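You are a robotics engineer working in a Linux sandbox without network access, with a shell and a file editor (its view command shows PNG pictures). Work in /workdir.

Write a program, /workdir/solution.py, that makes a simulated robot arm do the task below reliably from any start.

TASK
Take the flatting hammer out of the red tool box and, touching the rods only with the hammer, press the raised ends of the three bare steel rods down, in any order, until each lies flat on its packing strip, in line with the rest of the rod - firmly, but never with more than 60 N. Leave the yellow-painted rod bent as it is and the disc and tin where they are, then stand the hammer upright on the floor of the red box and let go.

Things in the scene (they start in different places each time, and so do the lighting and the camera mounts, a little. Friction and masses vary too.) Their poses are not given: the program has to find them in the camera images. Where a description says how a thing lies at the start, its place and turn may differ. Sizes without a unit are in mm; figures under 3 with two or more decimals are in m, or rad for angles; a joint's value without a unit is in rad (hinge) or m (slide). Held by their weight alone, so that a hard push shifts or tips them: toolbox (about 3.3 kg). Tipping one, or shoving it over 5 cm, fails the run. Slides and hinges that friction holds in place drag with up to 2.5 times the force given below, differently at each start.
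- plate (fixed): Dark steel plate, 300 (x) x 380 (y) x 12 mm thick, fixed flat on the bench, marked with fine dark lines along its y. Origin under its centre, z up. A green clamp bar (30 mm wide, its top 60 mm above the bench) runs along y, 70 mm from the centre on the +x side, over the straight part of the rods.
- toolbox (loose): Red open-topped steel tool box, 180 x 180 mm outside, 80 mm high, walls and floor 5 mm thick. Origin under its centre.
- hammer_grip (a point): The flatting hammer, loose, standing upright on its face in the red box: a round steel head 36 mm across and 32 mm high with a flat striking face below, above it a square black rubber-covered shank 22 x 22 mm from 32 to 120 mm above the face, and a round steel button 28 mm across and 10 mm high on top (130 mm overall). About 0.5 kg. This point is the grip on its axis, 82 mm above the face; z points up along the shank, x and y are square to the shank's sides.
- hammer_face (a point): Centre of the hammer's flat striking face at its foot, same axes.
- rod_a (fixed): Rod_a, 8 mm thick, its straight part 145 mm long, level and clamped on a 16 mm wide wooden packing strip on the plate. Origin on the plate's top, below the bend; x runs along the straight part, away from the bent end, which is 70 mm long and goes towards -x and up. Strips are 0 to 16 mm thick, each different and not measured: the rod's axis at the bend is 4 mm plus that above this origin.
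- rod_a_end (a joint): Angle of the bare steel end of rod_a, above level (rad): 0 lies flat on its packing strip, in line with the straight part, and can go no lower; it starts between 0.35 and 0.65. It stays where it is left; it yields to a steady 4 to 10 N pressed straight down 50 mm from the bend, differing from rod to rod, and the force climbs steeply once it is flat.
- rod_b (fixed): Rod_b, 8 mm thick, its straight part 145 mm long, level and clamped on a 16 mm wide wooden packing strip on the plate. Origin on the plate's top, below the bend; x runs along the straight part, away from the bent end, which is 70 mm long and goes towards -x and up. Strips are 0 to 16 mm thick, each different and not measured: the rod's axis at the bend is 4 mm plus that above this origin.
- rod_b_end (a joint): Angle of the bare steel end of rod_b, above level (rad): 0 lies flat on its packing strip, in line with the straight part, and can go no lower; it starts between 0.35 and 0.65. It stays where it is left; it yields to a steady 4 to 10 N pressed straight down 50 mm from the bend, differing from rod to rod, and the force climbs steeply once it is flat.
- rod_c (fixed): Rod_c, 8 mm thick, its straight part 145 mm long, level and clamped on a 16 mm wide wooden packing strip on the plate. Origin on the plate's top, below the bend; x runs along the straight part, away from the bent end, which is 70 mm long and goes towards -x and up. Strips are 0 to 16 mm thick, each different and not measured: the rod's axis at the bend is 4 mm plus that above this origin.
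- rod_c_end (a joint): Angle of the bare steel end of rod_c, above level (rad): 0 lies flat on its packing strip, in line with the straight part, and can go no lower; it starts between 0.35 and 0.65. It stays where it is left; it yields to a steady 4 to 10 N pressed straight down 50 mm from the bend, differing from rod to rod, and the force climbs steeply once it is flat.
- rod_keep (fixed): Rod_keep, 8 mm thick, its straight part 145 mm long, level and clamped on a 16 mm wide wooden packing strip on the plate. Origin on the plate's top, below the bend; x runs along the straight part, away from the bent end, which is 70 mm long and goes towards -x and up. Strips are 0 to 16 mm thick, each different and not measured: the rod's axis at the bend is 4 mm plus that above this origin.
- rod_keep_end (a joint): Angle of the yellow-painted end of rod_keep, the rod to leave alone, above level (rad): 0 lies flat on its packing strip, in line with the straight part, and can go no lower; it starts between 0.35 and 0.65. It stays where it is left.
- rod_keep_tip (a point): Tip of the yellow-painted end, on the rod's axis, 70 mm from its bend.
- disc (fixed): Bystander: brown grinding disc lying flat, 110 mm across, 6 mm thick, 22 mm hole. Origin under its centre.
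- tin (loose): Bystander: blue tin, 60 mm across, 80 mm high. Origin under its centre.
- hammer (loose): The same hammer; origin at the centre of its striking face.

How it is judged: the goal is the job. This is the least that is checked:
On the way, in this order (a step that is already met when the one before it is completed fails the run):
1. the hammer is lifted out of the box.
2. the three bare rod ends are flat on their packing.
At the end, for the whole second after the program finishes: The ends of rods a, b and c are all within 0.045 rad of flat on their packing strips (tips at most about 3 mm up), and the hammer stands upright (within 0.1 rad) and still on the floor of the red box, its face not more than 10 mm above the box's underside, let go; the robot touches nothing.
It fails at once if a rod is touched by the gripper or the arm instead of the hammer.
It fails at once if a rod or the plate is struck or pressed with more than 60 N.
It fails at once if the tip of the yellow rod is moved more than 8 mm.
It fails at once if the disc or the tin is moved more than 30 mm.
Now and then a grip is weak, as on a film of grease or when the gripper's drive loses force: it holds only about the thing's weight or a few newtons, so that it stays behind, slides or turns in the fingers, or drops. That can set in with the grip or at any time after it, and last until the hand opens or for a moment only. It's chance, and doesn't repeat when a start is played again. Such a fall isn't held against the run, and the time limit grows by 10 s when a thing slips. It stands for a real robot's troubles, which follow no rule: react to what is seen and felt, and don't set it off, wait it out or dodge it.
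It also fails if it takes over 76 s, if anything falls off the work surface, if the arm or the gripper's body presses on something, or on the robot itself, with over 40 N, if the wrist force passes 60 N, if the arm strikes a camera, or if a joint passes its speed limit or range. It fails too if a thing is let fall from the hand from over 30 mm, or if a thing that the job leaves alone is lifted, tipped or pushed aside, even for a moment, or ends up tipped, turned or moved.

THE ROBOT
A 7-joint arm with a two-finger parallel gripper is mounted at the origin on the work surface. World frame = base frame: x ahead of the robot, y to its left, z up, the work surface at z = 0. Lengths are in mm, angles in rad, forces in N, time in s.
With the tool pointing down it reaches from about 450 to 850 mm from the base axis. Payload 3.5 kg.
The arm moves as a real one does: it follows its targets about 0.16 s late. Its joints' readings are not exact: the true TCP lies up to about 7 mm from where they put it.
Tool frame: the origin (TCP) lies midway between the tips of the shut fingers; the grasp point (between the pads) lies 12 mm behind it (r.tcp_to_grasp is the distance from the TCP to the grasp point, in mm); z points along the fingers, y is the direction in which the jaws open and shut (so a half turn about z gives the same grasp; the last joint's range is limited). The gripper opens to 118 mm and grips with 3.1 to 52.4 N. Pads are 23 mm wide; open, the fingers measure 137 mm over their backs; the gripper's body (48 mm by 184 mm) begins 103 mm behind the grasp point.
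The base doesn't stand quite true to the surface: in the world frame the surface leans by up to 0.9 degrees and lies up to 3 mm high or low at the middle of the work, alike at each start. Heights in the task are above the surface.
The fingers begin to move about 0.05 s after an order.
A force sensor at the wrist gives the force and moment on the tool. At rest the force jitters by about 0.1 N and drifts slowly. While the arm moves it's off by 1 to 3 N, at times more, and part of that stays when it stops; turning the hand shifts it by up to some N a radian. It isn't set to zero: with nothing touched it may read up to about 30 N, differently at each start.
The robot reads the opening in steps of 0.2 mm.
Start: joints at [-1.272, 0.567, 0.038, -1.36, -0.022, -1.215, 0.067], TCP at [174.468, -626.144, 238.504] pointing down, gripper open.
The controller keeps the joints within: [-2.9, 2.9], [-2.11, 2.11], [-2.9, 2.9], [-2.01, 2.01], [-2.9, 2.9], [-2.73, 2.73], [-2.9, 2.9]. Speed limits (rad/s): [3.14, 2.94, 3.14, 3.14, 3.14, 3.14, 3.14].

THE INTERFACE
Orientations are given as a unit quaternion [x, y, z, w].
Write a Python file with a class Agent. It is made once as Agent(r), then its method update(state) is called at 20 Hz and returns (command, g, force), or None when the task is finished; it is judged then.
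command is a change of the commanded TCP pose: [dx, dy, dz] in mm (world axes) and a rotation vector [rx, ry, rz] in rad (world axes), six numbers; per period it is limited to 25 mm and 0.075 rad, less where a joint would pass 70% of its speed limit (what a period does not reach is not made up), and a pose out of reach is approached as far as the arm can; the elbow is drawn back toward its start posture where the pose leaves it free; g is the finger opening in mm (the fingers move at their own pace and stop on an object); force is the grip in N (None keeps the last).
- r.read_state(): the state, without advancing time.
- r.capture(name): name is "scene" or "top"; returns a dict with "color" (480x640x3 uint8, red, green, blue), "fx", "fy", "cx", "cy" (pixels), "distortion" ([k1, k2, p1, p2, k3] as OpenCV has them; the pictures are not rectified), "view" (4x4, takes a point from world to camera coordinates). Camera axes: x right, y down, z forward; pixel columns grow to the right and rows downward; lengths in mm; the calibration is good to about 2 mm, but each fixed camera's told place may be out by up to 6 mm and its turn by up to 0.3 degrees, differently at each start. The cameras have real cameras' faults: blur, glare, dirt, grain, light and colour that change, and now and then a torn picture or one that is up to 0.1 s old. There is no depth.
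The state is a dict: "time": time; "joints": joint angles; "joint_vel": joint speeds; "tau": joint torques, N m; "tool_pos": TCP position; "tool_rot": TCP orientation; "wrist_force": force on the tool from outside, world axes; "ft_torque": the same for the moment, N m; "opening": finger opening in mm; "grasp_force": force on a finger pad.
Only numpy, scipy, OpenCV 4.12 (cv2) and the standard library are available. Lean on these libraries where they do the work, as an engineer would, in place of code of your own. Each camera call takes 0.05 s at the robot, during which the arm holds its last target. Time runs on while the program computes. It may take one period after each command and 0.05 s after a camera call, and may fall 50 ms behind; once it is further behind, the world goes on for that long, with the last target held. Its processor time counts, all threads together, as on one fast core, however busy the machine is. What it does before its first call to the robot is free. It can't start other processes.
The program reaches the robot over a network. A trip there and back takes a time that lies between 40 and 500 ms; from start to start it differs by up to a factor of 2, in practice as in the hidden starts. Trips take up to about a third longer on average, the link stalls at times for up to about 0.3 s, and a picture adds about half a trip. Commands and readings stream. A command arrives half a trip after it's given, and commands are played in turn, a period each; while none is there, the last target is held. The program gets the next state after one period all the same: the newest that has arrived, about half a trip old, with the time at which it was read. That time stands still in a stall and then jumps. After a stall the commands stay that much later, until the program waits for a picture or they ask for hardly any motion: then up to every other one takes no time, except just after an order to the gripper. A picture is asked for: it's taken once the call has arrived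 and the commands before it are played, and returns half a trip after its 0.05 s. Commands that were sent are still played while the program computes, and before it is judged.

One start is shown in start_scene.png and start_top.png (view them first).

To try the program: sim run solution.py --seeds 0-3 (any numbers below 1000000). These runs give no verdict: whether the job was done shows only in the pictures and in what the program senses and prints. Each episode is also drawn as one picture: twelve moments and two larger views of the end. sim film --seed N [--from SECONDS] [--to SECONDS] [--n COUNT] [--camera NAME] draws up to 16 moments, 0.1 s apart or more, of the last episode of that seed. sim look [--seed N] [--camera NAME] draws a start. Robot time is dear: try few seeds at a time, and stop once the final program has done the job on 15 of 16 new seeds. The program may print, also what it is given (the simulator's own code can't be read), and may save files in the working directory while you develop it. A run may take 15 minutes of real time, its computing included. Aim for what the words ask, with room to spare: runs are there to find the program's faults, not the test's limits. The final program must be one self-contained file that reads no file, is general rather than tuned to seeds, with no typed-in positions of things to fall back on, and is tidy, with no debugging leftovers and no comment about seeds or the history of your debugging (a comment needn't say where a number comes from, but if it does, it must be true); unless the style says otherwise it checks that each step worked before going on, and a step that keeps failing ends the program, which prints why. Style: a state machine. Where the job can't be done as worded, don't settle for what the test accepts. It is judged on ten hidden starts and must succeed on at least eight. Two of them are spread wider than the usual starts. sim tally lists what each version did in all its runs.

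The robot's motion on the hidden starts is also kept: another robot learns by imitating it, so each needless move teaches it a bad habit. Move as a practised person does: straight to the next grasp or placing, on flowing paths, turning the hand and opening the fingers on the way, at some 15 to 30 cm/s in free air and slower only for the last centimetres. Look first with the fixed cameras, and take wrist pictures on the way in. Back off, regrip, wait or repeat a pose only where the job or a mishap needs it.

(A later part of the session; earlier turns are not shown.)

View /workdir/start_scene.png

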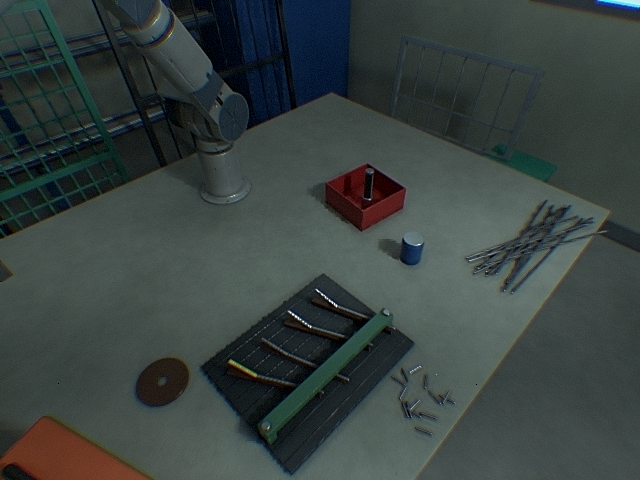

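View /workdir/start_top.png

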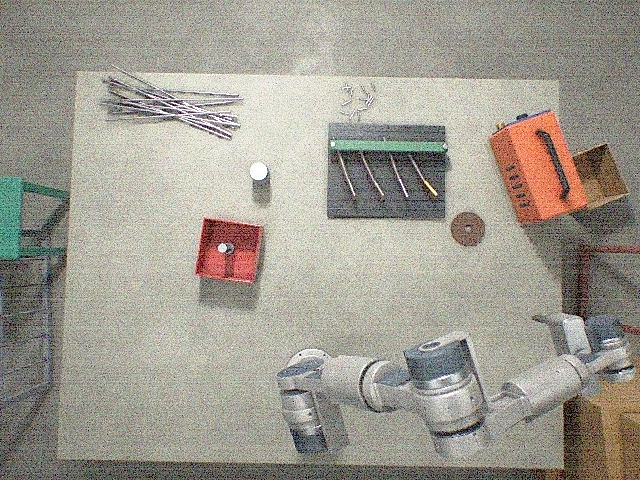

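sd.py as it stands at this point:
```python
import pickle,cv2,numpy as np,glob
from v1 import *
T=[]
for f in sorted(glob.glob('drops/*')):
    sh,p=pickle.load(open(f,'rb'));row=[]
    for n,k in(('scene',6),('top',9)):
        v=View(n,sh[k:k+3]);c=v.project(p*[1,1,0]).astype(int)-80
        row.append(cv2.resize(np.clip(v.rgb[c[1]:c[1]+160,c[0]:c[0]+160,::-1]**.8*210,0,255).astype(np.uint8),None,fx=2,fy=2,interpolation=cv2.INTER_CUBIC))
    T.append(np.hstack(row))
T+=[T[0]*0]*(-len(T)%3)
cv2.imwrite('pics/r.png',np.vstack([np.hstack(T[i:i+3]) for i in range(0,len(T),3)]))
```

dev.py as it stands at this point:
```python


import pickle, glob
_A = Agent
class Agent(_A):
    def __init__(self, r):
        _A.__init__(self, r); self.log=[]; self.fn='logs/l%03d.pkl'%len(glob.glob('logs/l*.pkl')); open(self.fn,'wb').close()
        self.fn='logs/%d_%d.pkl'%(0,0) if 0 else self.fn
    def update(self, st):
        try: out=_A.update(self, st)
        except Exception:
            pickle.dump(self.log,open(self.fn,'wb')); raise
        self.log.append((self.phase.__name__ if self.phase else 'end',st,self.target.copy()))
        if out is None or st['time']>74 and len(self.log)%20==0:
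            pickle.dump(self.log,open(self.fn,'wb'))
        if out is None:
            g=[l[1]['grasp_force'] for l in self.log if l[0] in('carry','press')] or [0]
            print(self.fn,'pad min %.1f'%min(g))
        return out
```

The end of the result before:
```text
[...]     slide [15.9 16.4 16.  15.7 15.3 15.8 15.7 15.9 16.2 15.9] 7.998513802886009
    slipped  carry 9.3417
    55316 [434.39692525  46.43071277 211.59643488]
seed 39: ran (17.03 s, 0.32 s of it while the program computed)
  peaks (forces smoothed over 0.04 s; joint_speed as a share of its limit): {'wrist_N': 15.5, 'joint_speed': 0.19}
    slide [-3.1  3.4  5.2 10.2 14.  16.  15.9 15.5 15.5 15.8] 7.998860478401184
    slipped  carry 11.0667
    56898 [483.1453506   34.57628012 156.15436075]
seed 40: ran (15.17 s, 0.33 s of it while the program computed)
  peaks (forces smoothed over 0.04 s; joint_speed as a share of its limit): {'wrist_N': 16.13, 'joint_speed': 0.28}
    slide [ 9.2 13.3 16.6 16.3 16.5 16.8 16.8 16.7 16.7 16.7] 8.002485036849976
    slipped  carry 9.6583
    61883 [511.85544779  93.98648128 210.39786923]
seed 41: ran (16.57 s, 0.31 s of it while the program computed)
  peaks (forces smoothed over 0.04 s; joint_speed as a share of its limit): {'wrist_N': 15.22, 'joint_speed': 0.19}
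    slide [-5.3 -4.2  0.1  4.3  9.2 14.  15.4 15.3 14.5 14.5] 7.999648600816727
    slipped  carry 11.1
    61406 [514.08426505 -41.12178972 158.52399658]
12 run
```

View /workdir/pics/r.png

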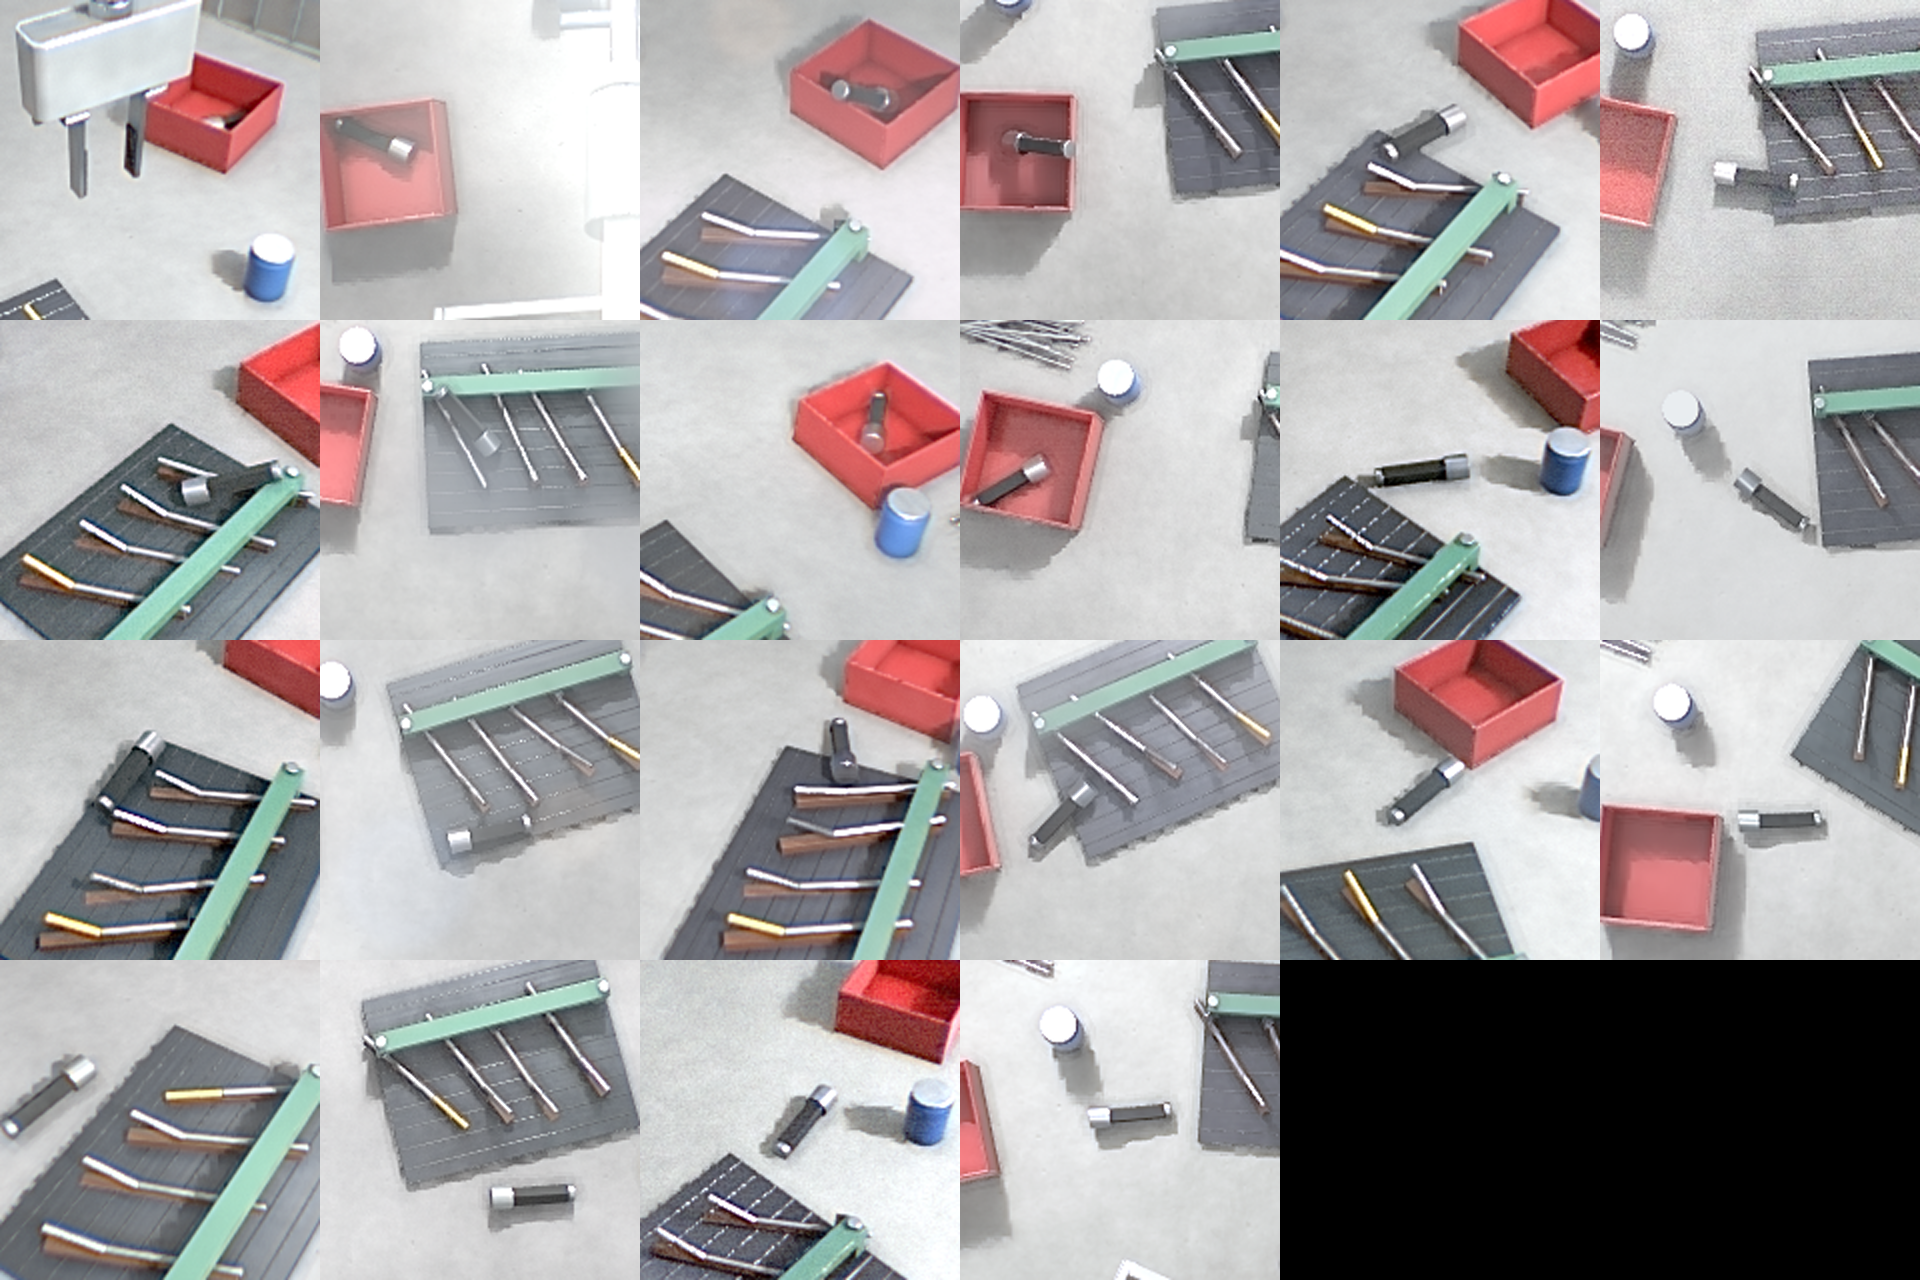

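```bash
cd /workdir; cat > v2.py <<'E'


def in_frame(pose, points):
    """World points in the frame of a thing at pose (x, y, z, yaw)."""
    return place([0, 0, 0, -pose[3]], points - pose[:3])


def ground(points, plate, box):
    """Height of the bench, the plate or the box's floor under the points."""
    on_plate = (abs(in_frame(plate, points)[..., :2]) < np.array(PLATE_SIZE[:2]) / 2).all(-1)
    in_box = (abs(in_frame(box, points)[..., :2]) < BOX_SIZE[0] / 2).all(-1)
    return np.where(in_box, box[2] + BOX_FLOOR, plate[2] + on_plate * PLATE_SIZE[2])


def change(before, after):
    """How clearly each pixel differs (0 to 1) between two views, slow changes of light aside."""
    a, b = (np.log(np.maximum(cv2.GaussianBlur(v.rgb, (0, 0), 0.8), 0) + 0.15) for v in (before, after))
    ratio = b - a
    coarse = cv2.medianBlur(cv2.resize(ratio, None, fx=1 / 16, fy=1 / 16, interpolation=cv2.INTER_AREA), 5)
    ratio -= cv2.resize(coarse, ratio.shape[1::-1])
    size = np.sqrt((ratio ** 2).mean(2)) + abs(ratio[..., 0] - ratio[..., 1])
    return np.tanh(size / (0.2 + 2 * np.median(size))).astype(np.float32)


def find_fallen_hammer(before, after, plate, box, near):
    """Centre of the face and direction of the axis of a hammer that fell near a point."""
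    changes = [change(a, b) for a, b in zip(before, after)]
    # Probes as (along the axis, across it as seen, weight of change, weight of brightness).
    head = [(s, w, 1.0, 1.0) for s in (5, 16, 27) for w in (-12, 0, 12)]
    shank = [(s, w, 0.8, -0.8) for s in (40, 54, 68, 82, 96, 110) for w in (-5, 5)]
    button = [(125, w, 1.0, 0.3) for w in (-6, 6)]
    around = [(s, w * k, -0.6, 0.0) for s, w in ((-9, 8), (8, 27), (26, 27), (48, 21), (72, 21), (96, 21), (120, 22), (140, 6))
              for k in (-1, 1)]
    s, w, of_change, of_light = np.array(head + shank + button + around).T

    def axes(p):
        """A guess is (the head's x, y and height off the ground, heading, slope)."""
        axis = np.stack([*(unit(p[:, 3]) * np.cos(p[:, 4])), np.sin(p[:, 4])], -1)
        centre = p[:, :3].copy()
        centre[:, 2] += ground(centre, plate, box) + HEAD_RADIUS
        return centre - HEAD_TOP / 2 * axis, axis

    def score(p):
        face, axis = axes(p)
        total = -0.004 * p[:, 2]
        for view, changed in zip(after, changes):
            across = np.cross(axis, face - view.eye)
            across /= np.linalg.norm(across, axis=1, keepdims=True)
            uv = view.project(face[:, None] + s[:, None] * axis[:, None] + w[:, None] * across[:, None])
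            c, light = sample(changed, uv), np.clip(sample(view.grey, uv), 0.2, 0.8) - 0.5
            total = total + (c @ of_change + (light * (0.3 + c)) @ of_light) / 20
        return total

    span = np.arange(-260, 261, 10.0)
    spots = np.stack(np.meshgrid(near[0] + span, near[1] + span, [25.0]), -1).reshape(-1, 3)
    stir = sum(k * sample(cv2.blur(c, (7, 7)), v.project(spots)) for k, v, c in zip((1, 2), after, changes))
    spots = spots[np.argsort(stir)[-250:]]
    turns = [(a, e) for a in np.arange(24) * np.pi / 12 for e in (0.0, 0.6)] + [(0.0, np.pi / 2)]
    guesses = np.array([(x, y, 2.0, a, e) for x, y, _ in spots for a, e in turns])
    scores = score(guesses)
    fits = []
    for _ in range(6):
        guess = guesses[scores.argmax()]
        scores[(np.hypot(*(guesses[:, :2] - guess[:2]).T) < 35) & (np.cos(guesses[:, 3] - guess[3]) > 0.5)] = -np.inf
        fits.append(maximise(score, guess, [6, 6, 6, 0.15, 0.2], [-np.inf, -np.inf, 0, -np.inf, -0.4],
                             [np.inf, np.inf, 40, np.inf, 2.0], count=200))
    best, quality = max(fits, key=lambda f: f[1])
    global DBG4
    DBG4 = best, np.array([f[1] for f in fits]), changes
    face, axis = axes(best[None])
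    return face[0], axis[0]
E
cat v1.py v2.py > vv.py; cat > t5.py <<'E'
import pickle,cv2,numpy as np,glob,time,vv
from vv import *
np.set_printoptions(suppress=True,precision=2,linewidth=220)
T=[]
for f in sorted(glob.glob('drops/*')):
    sh,p=pickle.load(open(f,'rb'));row=[]
    B=[View('scene',sh[:3]),View('top',sh[3:6])];A=[View('scene',sh[6:9]),View('top',sh[9:12])]
    pl,bx=survey(B)
    for a,b in zip(A,B): a.correct(b.error)
    t=time.process_time();face,ax=find_fallen_hammer(B,A,pl,bx,p);print(f,vv.DBG4[0],vv.DBG4[1],'%.2f'%(time.process_time()-t))
    for v in A:
        c=v.project(face+65*ax).astype(int)-53
        im=cv2.resize(np.clip(v.rgb[c[1]:c[1]+106,c[0]:c[0]+106,::-1]*200,0,255).astype(np.uint8),None,fx=3,fy=3,interpolation=cv2.INTER_CUBIC)
        for s_,col in((0,(0,255,0)),(32,(0,255,255)),(130,(255,0,0))): cv2.circle(im,tuple(((v.project(face+s_*ax)-c)*3+1.5).astype(int)),3,col,-1)
        row.append(im)
    T.append(np.hstack(row))
T+=[T[0]*0]*(-len(T)%3)
cv2.imwrite('pics/r.png',np.vstack([np.hstack(T[i:i+3]) for i in range(0,len(T),3)]))
E
OMP_NUM_THREADS=1 python3 t5.py
```

View /workdir/pics/r.png

```text
drops/d54664.pkl [411.55 457.26   8.22   1.29   0.  ] [1.65 1.61 1.51 1.35 1.43 1.57] 0.22
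drops/d55316.pkl [457.21 214.47   2.74   4.6    0.64] [1.53 1.48 1.4  1.38 1.29 1.33] 0.16
drops/d55340.pkl [448.82  70.21   0.91   4.55   0.05] [1.62 1.46 1.41 1.47 1.41 1.21] 0.17
drops/d56898.pkl [553.22 307.48   3.17   1.66   1.21] [1.45 1.3  1.51 1.34 1.18 1.19] 0.16
drops/d59374.pkl [593.26 340.55   0.17   2.07  -0.02] [1.7  1.51 1.55 1.5  1.38 1.44] 0.17
drops/d59376.pkl [540.95 100.1    5.06   3.95  -0.13] [1.94 1.78 1.74 1.7  1.5  1.22] 0.16
drops/d61406.pkl [450.31  -4.71  11.71   4.88   0.05] [1.6  1.25 1.22 1.12 1.22 1.33] 0.16
drops/d61803.pkl [418.27 151.22   0.09   5.52   0.62] [1.76 1.64 1.48 1.48 1.27 1.4 ] 0.16
drops/d61883.pkl [485.78   4.98   0.05   1.54   0.17] [1.69 1.76 1.66 1.61 1.44 1.57] 0.16
drops/d62550.pkl [ 404.89 -205.23    0.27    4.77   -0.04] [1.74 1.61 1.58 1.52 1.27 1.56] 0.16
drops/d62601.pkl [525.28 192.32   4.72   4.81  -0.17] [1.78 1.7  1.52 1.55 1.35 1.48] 0.16
```

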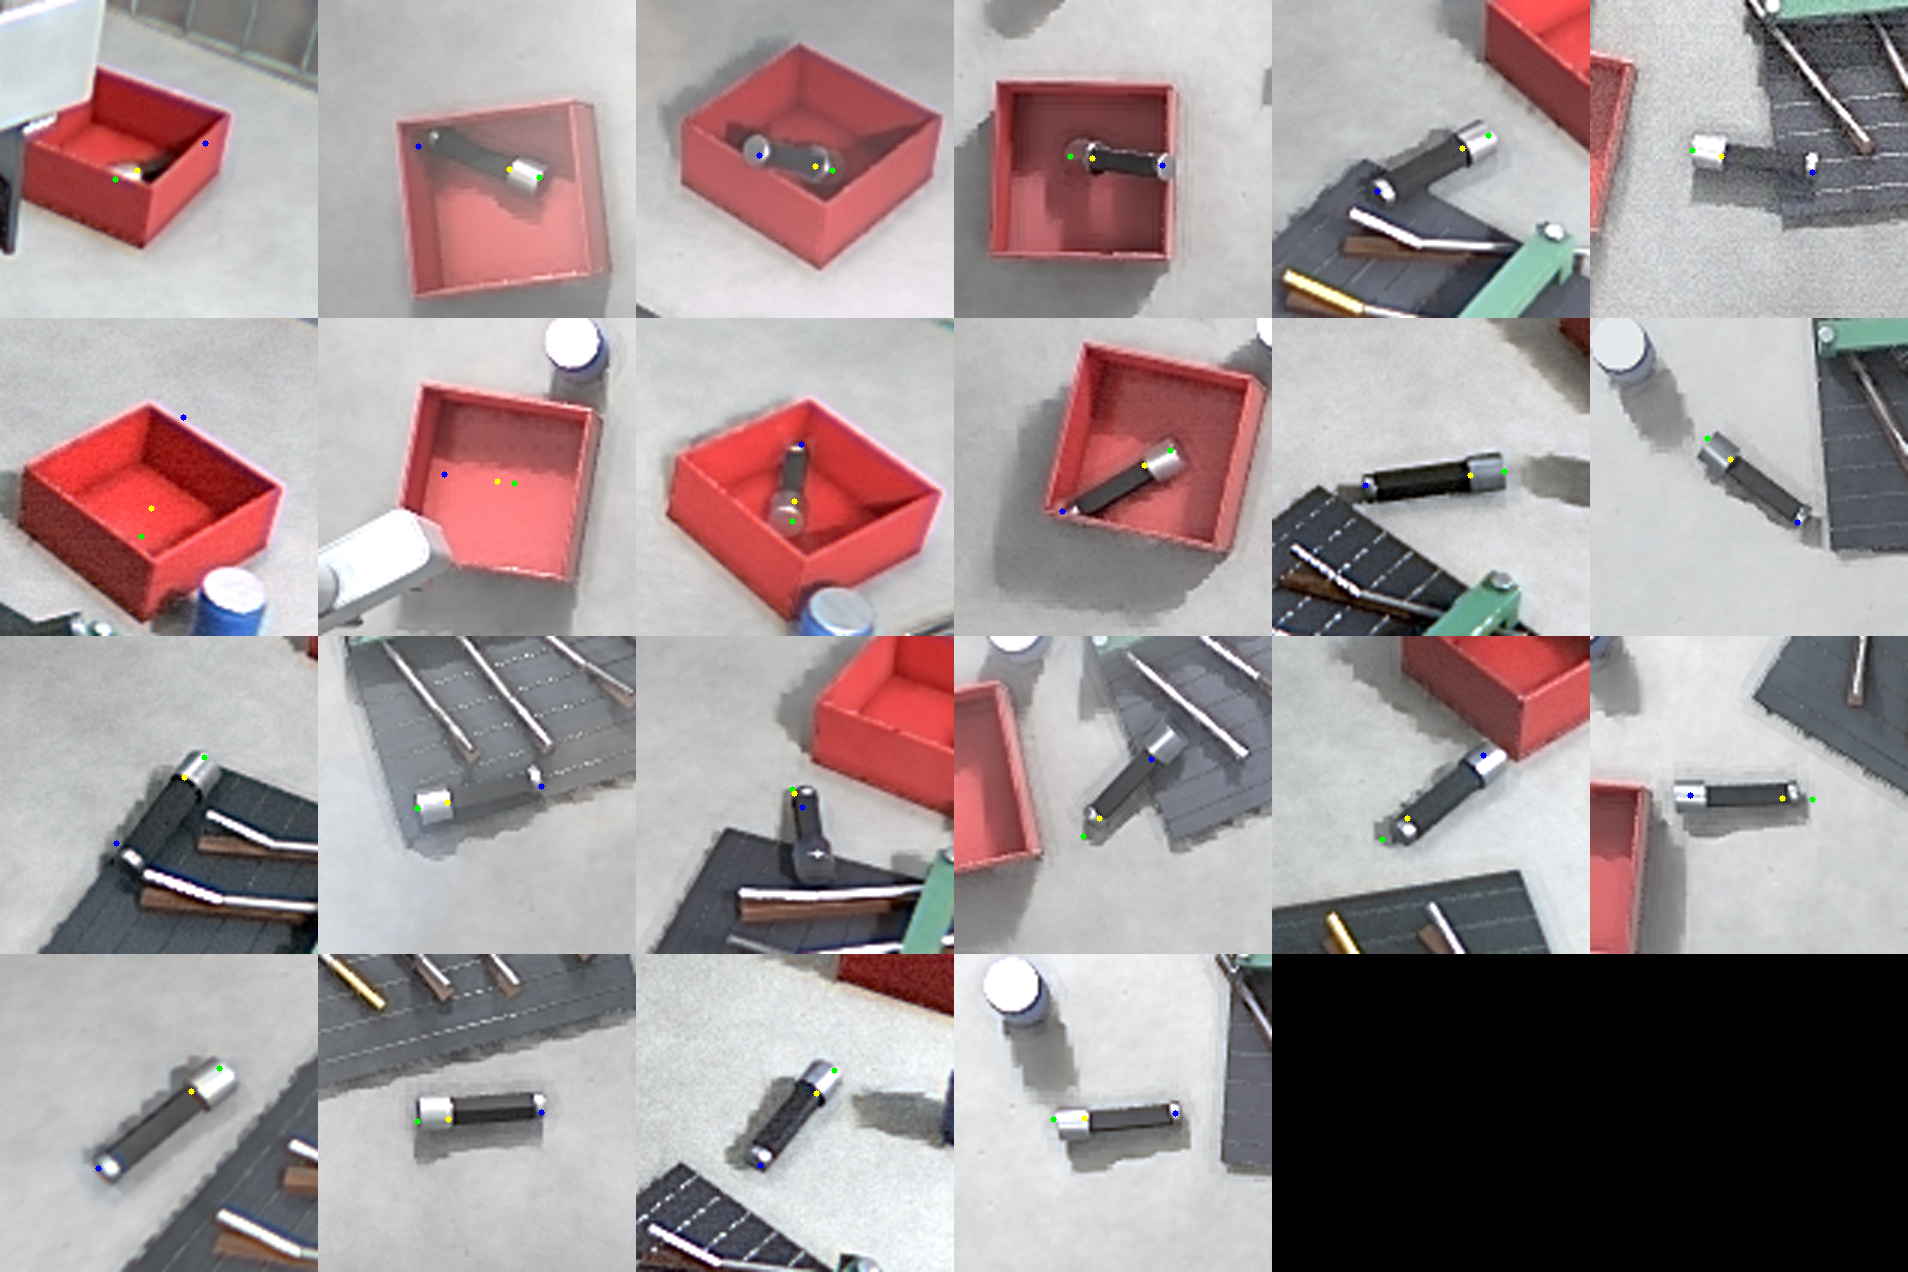

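```bash
cd /workdir; python3 - <<'E'
s=open('v2.py').read()
s=s.replace('''def change(before, after):
    """How clearly each pixel differs (0 to 1) between two views, slow changes of light aside."""
    a, b = (np.log(np.maximum(cv2.GaussianBlur(v.rgb, (0, 0), 0.8), 0) + 0.15) for v in (before, after))
''','''def without_hammer(view, hammer):
    """The view's colours with the standing hammer painted over."""
    mask = np.zeros(view.grey.shape, np.uint8)
    outline = view.project(hammer[:3] + np.vstack([ring(HEAD_RADIUS + 5, z) for z in (0, HAMMER_TOP)]))
    cv2.fillConvexPoly(mask, cv2.convexHull(np.round(outline).astype(np.int32)), 1)
    return cv2.inpaint(np.clip(view.rgb * 180, 0, 255).astype(np.uint8), mask, 3, cv2.INPAINT_TELEA) / np.float32(180)


def change(before, after):
    """How clearly each pixel differs (0 to 1) between two pictures, slow changes of light aside."""
    a, b = (np.log(np.maximum(cv2.GaussianBlur(rgb, (0, 0), 0.8), 0) + 0.15) for rgb in (before, after))
''')
s=s.replace("[change(a, b) for","[change(a, b.rgb) for")
s=s.replace('''    def axes(p):''','''    # Steps across the outline and between the parts, as (along, across, step along, step across).
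    steps = np.array([(s, k * w, 0, 3) for s, w in ((4, 18), (12, 18), (20, 18), (28, 18), (42, 12), (60, 12), (78, 12),
                                                   (96, 12), (112, 12), (125, 14)) for k in (-1, 1)]
                     + [(s, w, 3, 0) for s in (0, HEAD_TOP, SHANK_TOP, HAMMER_TOP) for w in (-7, 0, 7)])

    def axes(p):''')
s=s.replace("def score(p):","def score(p, edge_weight=1.5):")
s=s.replace('''            uv = view.project(face[:, None] + s[:, None] * axis[:, None] + w[:, None] * across[:, None])
''','''            frame = np.stack([axis, across], 1)
            uv = view.project(face[:, None] + np.stack([s, w], -1) @ frame)
''')
s=s.replace('''@ of_light) / 20
''','''@ of_light) / 20
            if edge_weight:
                inner, outer = (sample(view.rgb, view.project(face[:, None] + (steps[:, :2] + k * steps[:, 2:]) @ frame))
                                for k in (-1, 1))
                total = total + edge_weight * np.tanh(abs(inner - outer).mean(-1) / 0.4).mean(-1)
''')
s=s.replace("scores = score(guesses)","scores = score(guesses, 0)").replace("range(6):","range(8):")
open('v2.py','w').write(s)
s=open('t5.py').read()
s=s.replace("find_fallen_hammer(B,","find_fallen_hammer([without_hammer(b,find_hammer(B,bx)) for b in B],")
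open('t5.py','w').write(s)
E
cat v1.py v2.py > vv.py;OMP_NUM_THREADS=1 python3 t5.py
```

View /workdir/pics/r.png

```text
drops/d54664.pkl [409.74 457.93   3.16   1.1    0.28] [2.53 2.32 2.06 2.08 2.13 2.29 1.63 1.97] 0.39
drops/d55316.pkl [457.4  204.07   0.87   4.58   0.75] [2.55 1.97 1.92 1.88 2.31 1.82 1.45 1.79] 0.35
drops/d55340.pkl [448.79  68.65   0.24   4.63   0.11] [3.26 2.51 2.57 2.23 2.37 2.19 2.04 2.08] 0.35
drops/d56898.pkl [538.28  35.48   0.4    0.73   0.32] [2.74 2.21 2.28 2.22 1.9  2.32 2.22 2.56] 0.36
drops/d59374.pkl [591.22 333.35   0.28   2.1   -0.02] [3.08 2.51 2.51 2.28 2.37 2.66 2.2  2.31] 0.36
drops/d59376.pkl [537.49 102.21   0.43   4.04  -0.08] [3.89 3.2  2.98 2.82 2.86 2.32 2.15 2.48] 0.36
drops/d61406.pkl [451.44  -6.65  15.04   4.99  -0.11] [2.94 2.29 2.26 1.99 2.05 2.08 2.09 1.94] 0.35
drops/d61803.pkl [421.92 153.37   0.2    5.53   0.56] [2.83 2.52 2.61 2.3  2.06 2.14 2.48 2.08] 0.35
drops/d61883.pkl [490.03 120.38   7.29   4.73  -0.07] [3.28 3.11 2.8  2.7  2.64 2.59 2.27 2.74] 0.36
drops/d62550.pkl [ 412.47 -206.42   12.73    4.78   -0.05] [3.26 2.44 2.61 2.37 2.1  2.51 2.54 2.13] 0.35
drops/d62601.pkl [516.82 188.09   5.29   4.89  -0.06] [3.32 3.11 3.17 2.63 2.09 2.64 2.54 2.03] 0.36
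```

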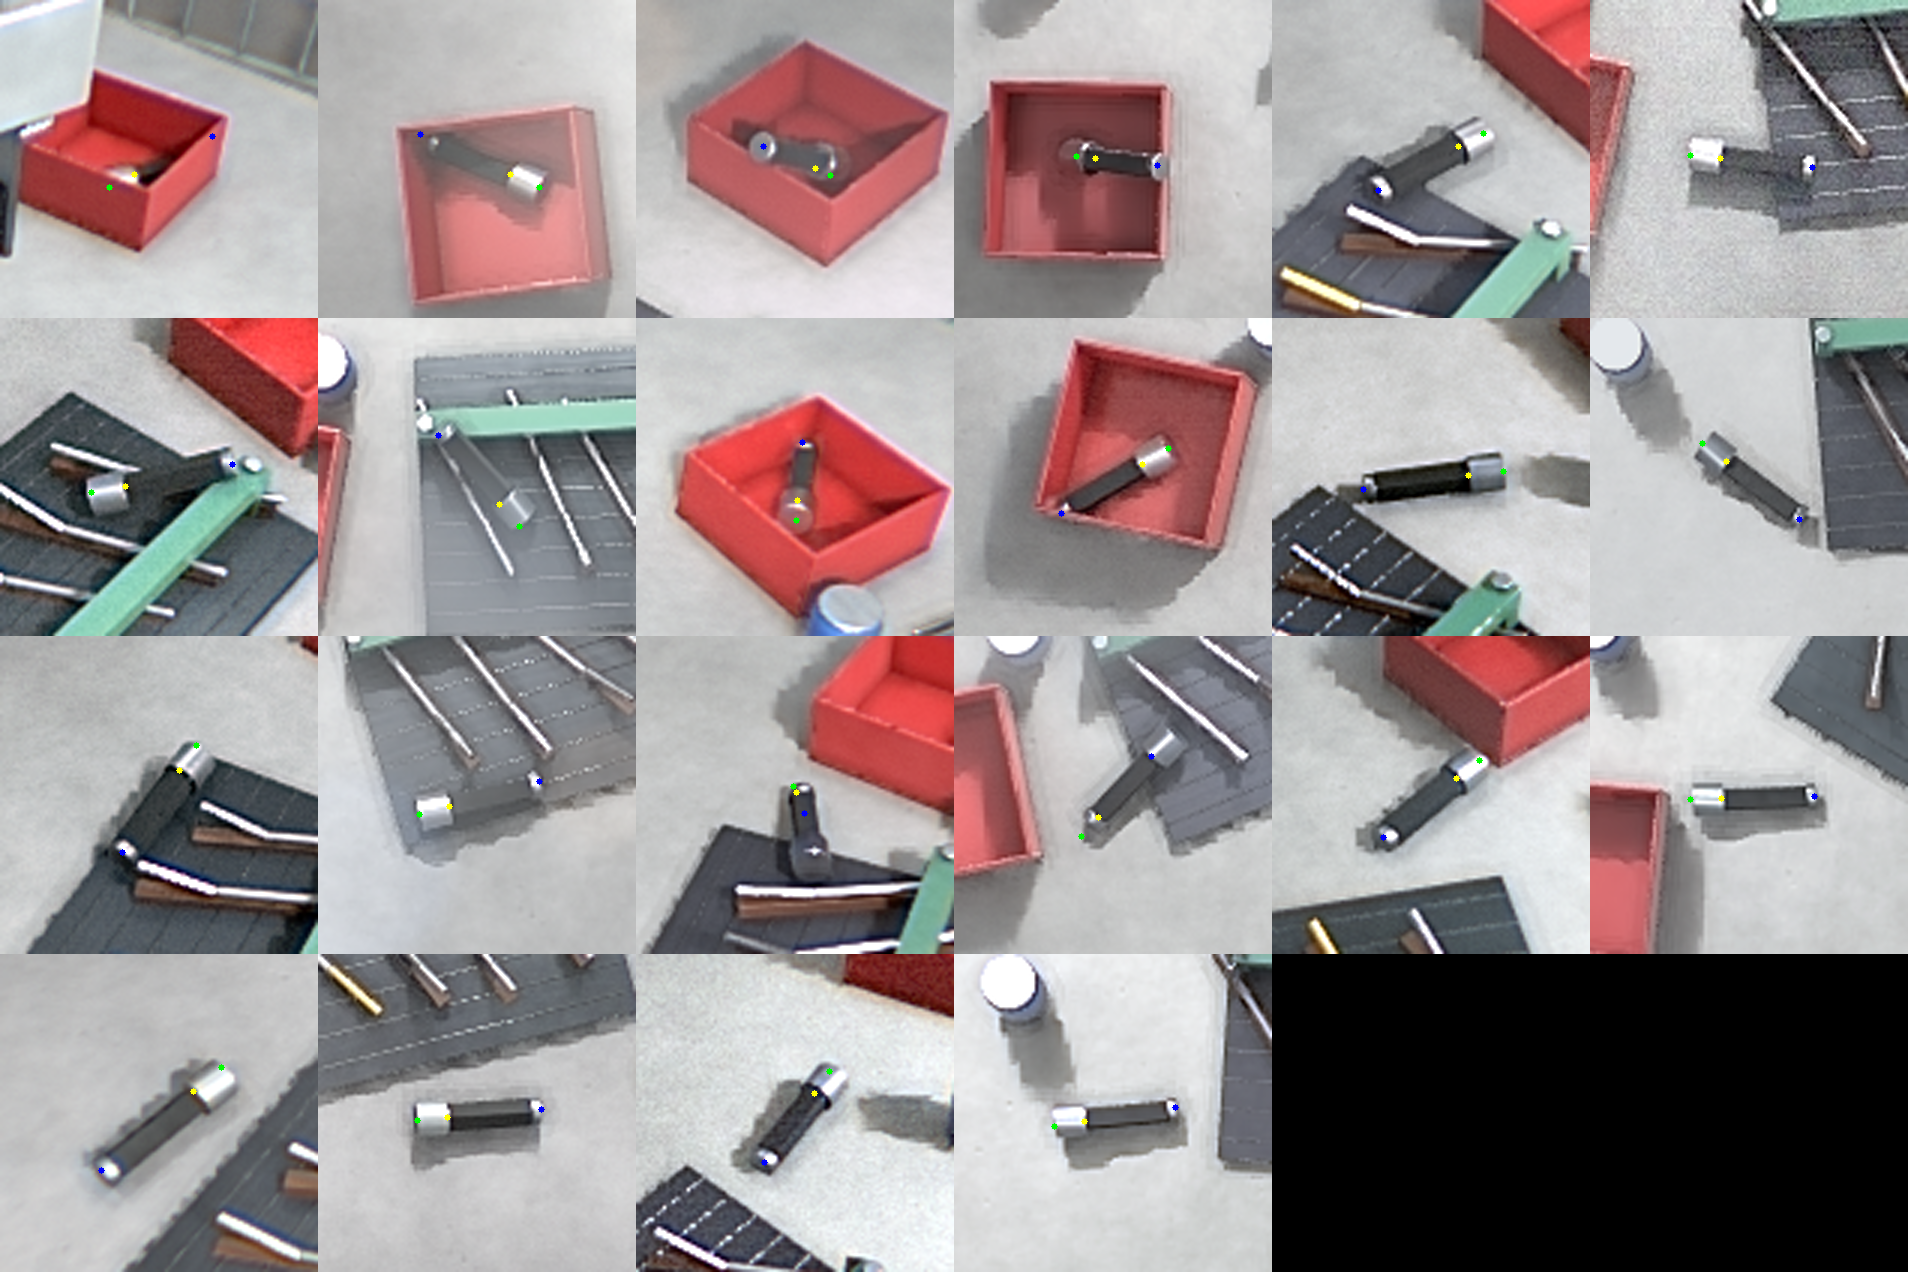

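```bash
cd /workdir; cat v1.py m1.py dev.py > exp.py; sed -i "s/self.fn='logs\/l%03d.pkl'%len(glob.glob('logs\/l\*.pkl')); open(self.fn,'wb').close()/self.fn='logs\/x.pkl'/" exp.py; sim run exp.py --seeds 11 | grep -v "drawn\|printed"; python3 - <<'E'
import pickle,numpy as np
np.set_printoptions(suppress=True,precision=2,linewidth=200)
L=pickle.load(open('logs/x.pkl','rb'))
from scipy.spatial.transform import Rotation as R
for t,s,c in L[::10]: print(t,'%.1f'%s['time'],'r %.0f'%np.hypot(*c[:2]),c.round(),(s['tool_pos']-c).round(1),s['joints'],R.from_quat(s['tool_rot']).apply([0,0,1])[:2])
E
```

```text
seed 11: ran (28.47 s, 0.3 s of it while the program computed)
  peaks (forces smoothed over 0.04 s; joint_speed as a share of its limit): {'wrist_N': 30.2, 'joint_speed': 0.45}
    rod 3 t 12.8 touch -6.6 end -3.9 rise 31.8 plateau 5.5 load 23.3
    rod 2 t 17.4 touch -4.8 end -3.3 rise 33.4 plateau 4.6 load 22.3
    rod 1 t 21.5 touch -1.0 end -3.3 rise 23.3 plateau 14.0 load 26.9
    down [ 0.19682672 -0.29139924 -0.86630961]
    logs/x.pkl pad min 49.6
1 run
look 0.0 r 650 [ 174. -626.  238.] [0. 0. 0.] [-1.27  0.57  0.04 -1.36 -0.02 -1.22  0.07] [-0.  0.]
reach 1.8 r 602 [ 232. -556.  234.] [-45.2 -55.    2. ] [-1.25  0.55  0.04 -1.4  -0.02 -1.2   0.09] [-0.  0.]
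reach 2.3 r 551 [ 321. -447.  228.] [-54.2 -64.5   4.8] [-1.06  0.44  0.03 -1.59 -0.02 -1.11  0.2 ] [-0. -0.]
reach 2.8 r 524 [ 404. -335.  222.] [-49.4 -70.    4.5] [-0.85  0.37  0.08 -1.71 -0.03 -1.06  0.26] [0. 0.]
reach 3.3 r 504 [ 459. -207.  217.] [-30.5 -77.5   3.9] [-0.63  0.33  0.14 -1.8  -0.05 -1.02  0.28] [0. 0.]
reach 3.7 r 487 [482. -69. 213.] [ -16.  -105.4    4.2] [-0.45  0.3   0.19 -1.85 -0.06 -1.    0.29] [-0.  0.]
reach 4.3 r 482 [476.  70. 209.] [   6.  -134.2    3.8] [-0.26  0.28  0.24 -1.9  -0.08 -0.98  0.31] [-0.  0.]
reach 4.8 r 500 [454. 209. 207.] [  21.4 -133.1    3.6] [ 0.    0.27  0.28 -1.92 -0.09 -0.97  0.39] [-0.  0.]
reach 5.3 r 553 [431. 347. 203.] [  21.2 -136.1    4.6] [ 0.26  0.29  0.31 -1.89 -0.11 -0.97  0.57] [0.01 0.  ]
reach 5.8 r 579 [423. 395. 110.] [  6.1 -43.5  92.3] [ 0.52  0.39  0.31 -1.76 -0.14 -1.01  0.82] [0. 0.]
reach 6.3 r 579 [423. 395.  78.] [-1.3  2.8 33.3] [ 0.64  0.55  0.24 -1.78 -0.17 -0.84  0.9 ] [0.   0.01]
grasp 6.8 r 579 [423. 395.  78.] [-0.8 -1.3  0.9] [ 0.68  0.6   0.19 -1.79 -0.15 -0.77  0.89] [-0. -0.]
carry 7.3 r 579 [423. 395.  83.] [-0.5 -0.8 -5.1] [ 0.7   0.6   0.15 -1.78 -0.12 -0.77  0.86] [-0. -0.]
carry 7.8 r 573 [422. 386. 195.] [   0.1    7.8 -111.9] [ 0.72  0.6   0.12 -1.76 -0.1  -0.79  0.84] [-0. -0.]
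carry 8.3 r 479 [408. 251. 210.] [ 12.8 132.9 -12.5] [ 0.71  0.45  0.12 -1.68 -0.06 -1.01  0.75] [0.   0.01]
carry 8.8 r 409 [393. 112. 210.] [ 15.4 139.4   3.1] [ 0.56  0.29  0.07 -1.88 -0.02 -0.97  0.3 ] [0. 0.]
carry 9.3 r 389 [386.  46. 156.] [ 9.9 60.4 58.6] [ 0.54  0.22 -0.23 -1.99  0.07 -0.93 -0.3 ] [0. 0.]
press 9.8 r 389 [386.  46. 139.] [ 3.   2.9 17.9] [ 0.79  0.49 -0.78 -2.    0.47 -0.84 -0.85] [0.   0.01]
press 10.3 r 386 [384.  44. 122.] [ 4.2  2.2 13.3] [ 0.82  0.59 -0.88 -2.    0.63 -0.83 -1.01] [0. 0.]
press 10.8 r 383 [380.  42. 107.] [ 4.1 -0.3 10.8] [ 0.87  0.74 -1.04 -2.    0.84 -0.9  -1.23] [ 0.01 -0.  ]
press 11.3 r 382 [380.  42. 100.] [ 1.8 -0.9  4.5] [ 0.89  0.88 -1.16 -2.    1.01 -0.99 -1.39] [ 0. -0.]
press 11.8 r 382 [380.  42.  96.] [1.1 0.1 3.3] [ 0.89  0.93 -1.2  -2.    1.06 -1.03 -1.45] [0. 0.]
press 12.3 r 382 [380.  42.  93.] [ 1.  -0.   3.3] [ 0.89  0.97 -1.24 -2.    1.1  -1.07 -1.49] [ 0. -0.]
press 12.8 r 382 [380.  42.  89.] [ 0.9 -0.4  4.3] [ 0.89  1.02 -1.27 -2.    1.14 -1.11 -1.53] [ 0. -0.]
carry 13.3 r 383 [382.  38. 160.] [ -7.    3.8 -59.6] [ 0.9   1.05 -1.32 -2.    1.15 -1.16 -1.54] [-0.01 -0.  ]
carry 13.8 r 411 [409. -38. 165.] [-21.3  55.6  11.2] [ 0.88  0.96 -1.43 -1.91  1.02 -1.27 -1.5 ] [0. 0.]
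press 14.3 r 411 [410. -38. 144.] [ 1.2  1.1 10.5] [ 0.7   0.96 -1.34 -1.88  1.03 -1.21 -1.6 ] [0. 0.]
press 14.8 r 408 [406. -41. 126.] [ 3.3  2.2 11.3] [ 0.69  0.98 -1.32 -1.9   1.05 -1.19 -1.62] [0. 0.]
press 15.3 r 406 [403. -43. 113.] [1.2 0.1 7.7] [ 0.67  0.99 -1.29 -1.92  1.08 -1.15 -1.66] [ 0. -0.]
press 15.8 r 405 [403. -43. 105.] [ 0.3 -0.   5.3] [ 0.66  1.   -1.28 -1.94  1.09 -1.14 -1.67] [-0. -0.]
press 16.3 r 405 [403. -43. 102.] [ 0.  -0.2  3.4] [ 0.66  1.01 -1.27 -1.94  1.1  -1.13 -1.68] [0. 0.]
press 16.8 r 405 [403. -43.  98.] [-0.  -0.3  3.4] [ 0.66  1.01 -1.26 -1.94  1.11 -1.12 -1.69] [ 0. -0.]
press 17.3 r 405 [403. -43.  95.] [-0.1 -0.6  4.2] [ 0.65  1.01 -1.26 -1.95  1.11 -1.12 -1.69] [ 0. -0.]
carry 17.8 r 405 [403. -45. 156.] [ -0.3   0.6 -57.5] [ 0.65  1.01 -1.26 -1.95  1.12 -1.12 -1.69] [ 0. -0.]
carry 18.3 r 418 [ 403. -112.  156.] [ 0.9 52.4 16.5] [ 0.66  0.93 -1.36 -1.87  0.99 -1.23 -1.64] [0. 0.]
press 18.8 r 418 [ 403. -112.  138.] [ 1.3  0.6 11.3] [ 0.51  0.93 -1.29 -1.87  1.   -1.17 -1.75] [0. 0.]
press 19.3 r 416 [ 400. -113.  120.] [ 2.2  1.  10.7] [ 0.5   0.95 -1.26 -1.89  1.02 -1.14 -1.77] [ 0. -0.]
press 19.8 r 415 [ 399. -114.  111.] [-0.2 -0.9  6. ] [ 0.48  0.96 -1.24 -1.91  1.05 -1.11 -1.79] [-0. -0.]
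press 20.3 r 415 [ 399. -114.  107.] [-0.6 -1.6  4. ] [ 0.48  0.97 -1.23 -1.92  1.05 -1.1  -1.8 ] [-0. -0.]
press 20.8 r 415 [ 399. -114.  103.] [-0.5 -1.9  4. ] [ 0.48  0.97 -1.23 -1.92  1.06 -1.1  -1.81] [-0. -0.]
press 21.3 r 415 [ 399. -114.  100.] [-0.4 -2.1  4.2] [ 0.47  0.98 -1.22 -1.92  1.07 -1.09 -1.81] [ 0. -0.]
put_back 21.8 r 415 [ 399. -114.  141.] [ -0.8  -2.5 -38. ] [ 0.47  0.98 -1.22 -1.92  1.07 -1.09 -1.81] [ 0. -0.]
put_back 22.3 r 407 [406. -27. 210.] [ -6.6 -77.5 -19.4] [ 0.56  0.9  -1.36 -1.84  0.94 -1.24 -1.68] [ 0. -0.]
put_back 22.8 r 433 [418. 113. 210.] [ -8.8 -93.6   0.8] [ 0.87  0.91 -1.43 -1.81  0.95 -1.31 -1.4 ] [-0.  0.]
put_back 23.3 r 498 [430. 252. 210.] [ -6.4 -92.6   2.3] [ 1.13  0.94 -1.39 -1.72  0.96 -1.34 -1.04] [0.01 0.  ]
put_back 23.8 r 589 [441. 391. 203.] [ -7.7 -92.    6.9] [ 1.26  0.92 -1.22 -1.53  0.87 -1.32 -0.65] [-0. -0.]
put_back 24.3 r 602 [443. 408. 103.] [ 0.2  1.4 63.3] [ 1.27  0.93 -0.99 -1.4   0.8  -1.23 -0.39] [0.   0.01]
put_back 24.8 r 602 [443. 408.  83.] [-0.2  1.4  7.9] [ 1.22  0.93 -0.8  -1.48  0.73 -1.04 -0.35] [ 0. -0.]
put_back 25.3 r 602 [443. 408.  77.] [ 0.1 -0.3  4.9] [ 1.17  0.88 -0.67 -1.51  0.62 -0.97 -0.28] [0. 0.]
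put_back 25.8 r 602 [443. 408.  77.] [ 0.4 -0.2 -0. ] [ 1.12  0.84 -0.57 -1.53  0.53 -0.93 -0.22] [0. 0.]
put_back 26.3 r 602 [443. 408. 103.] [  0.1  -0.4 -25.5] [ 1.08  0.8  -0.48 -1.55  0.44 -0.9  -0.15] [ 0. -0.]
put_back 26.8 r 602 [443. 408. 167.] [ -0.2  -0.8 -28.8] [ 1.06  0.7  -0.44 -1.52  0.34 -0.99 -0.07] [0. 0.]
```

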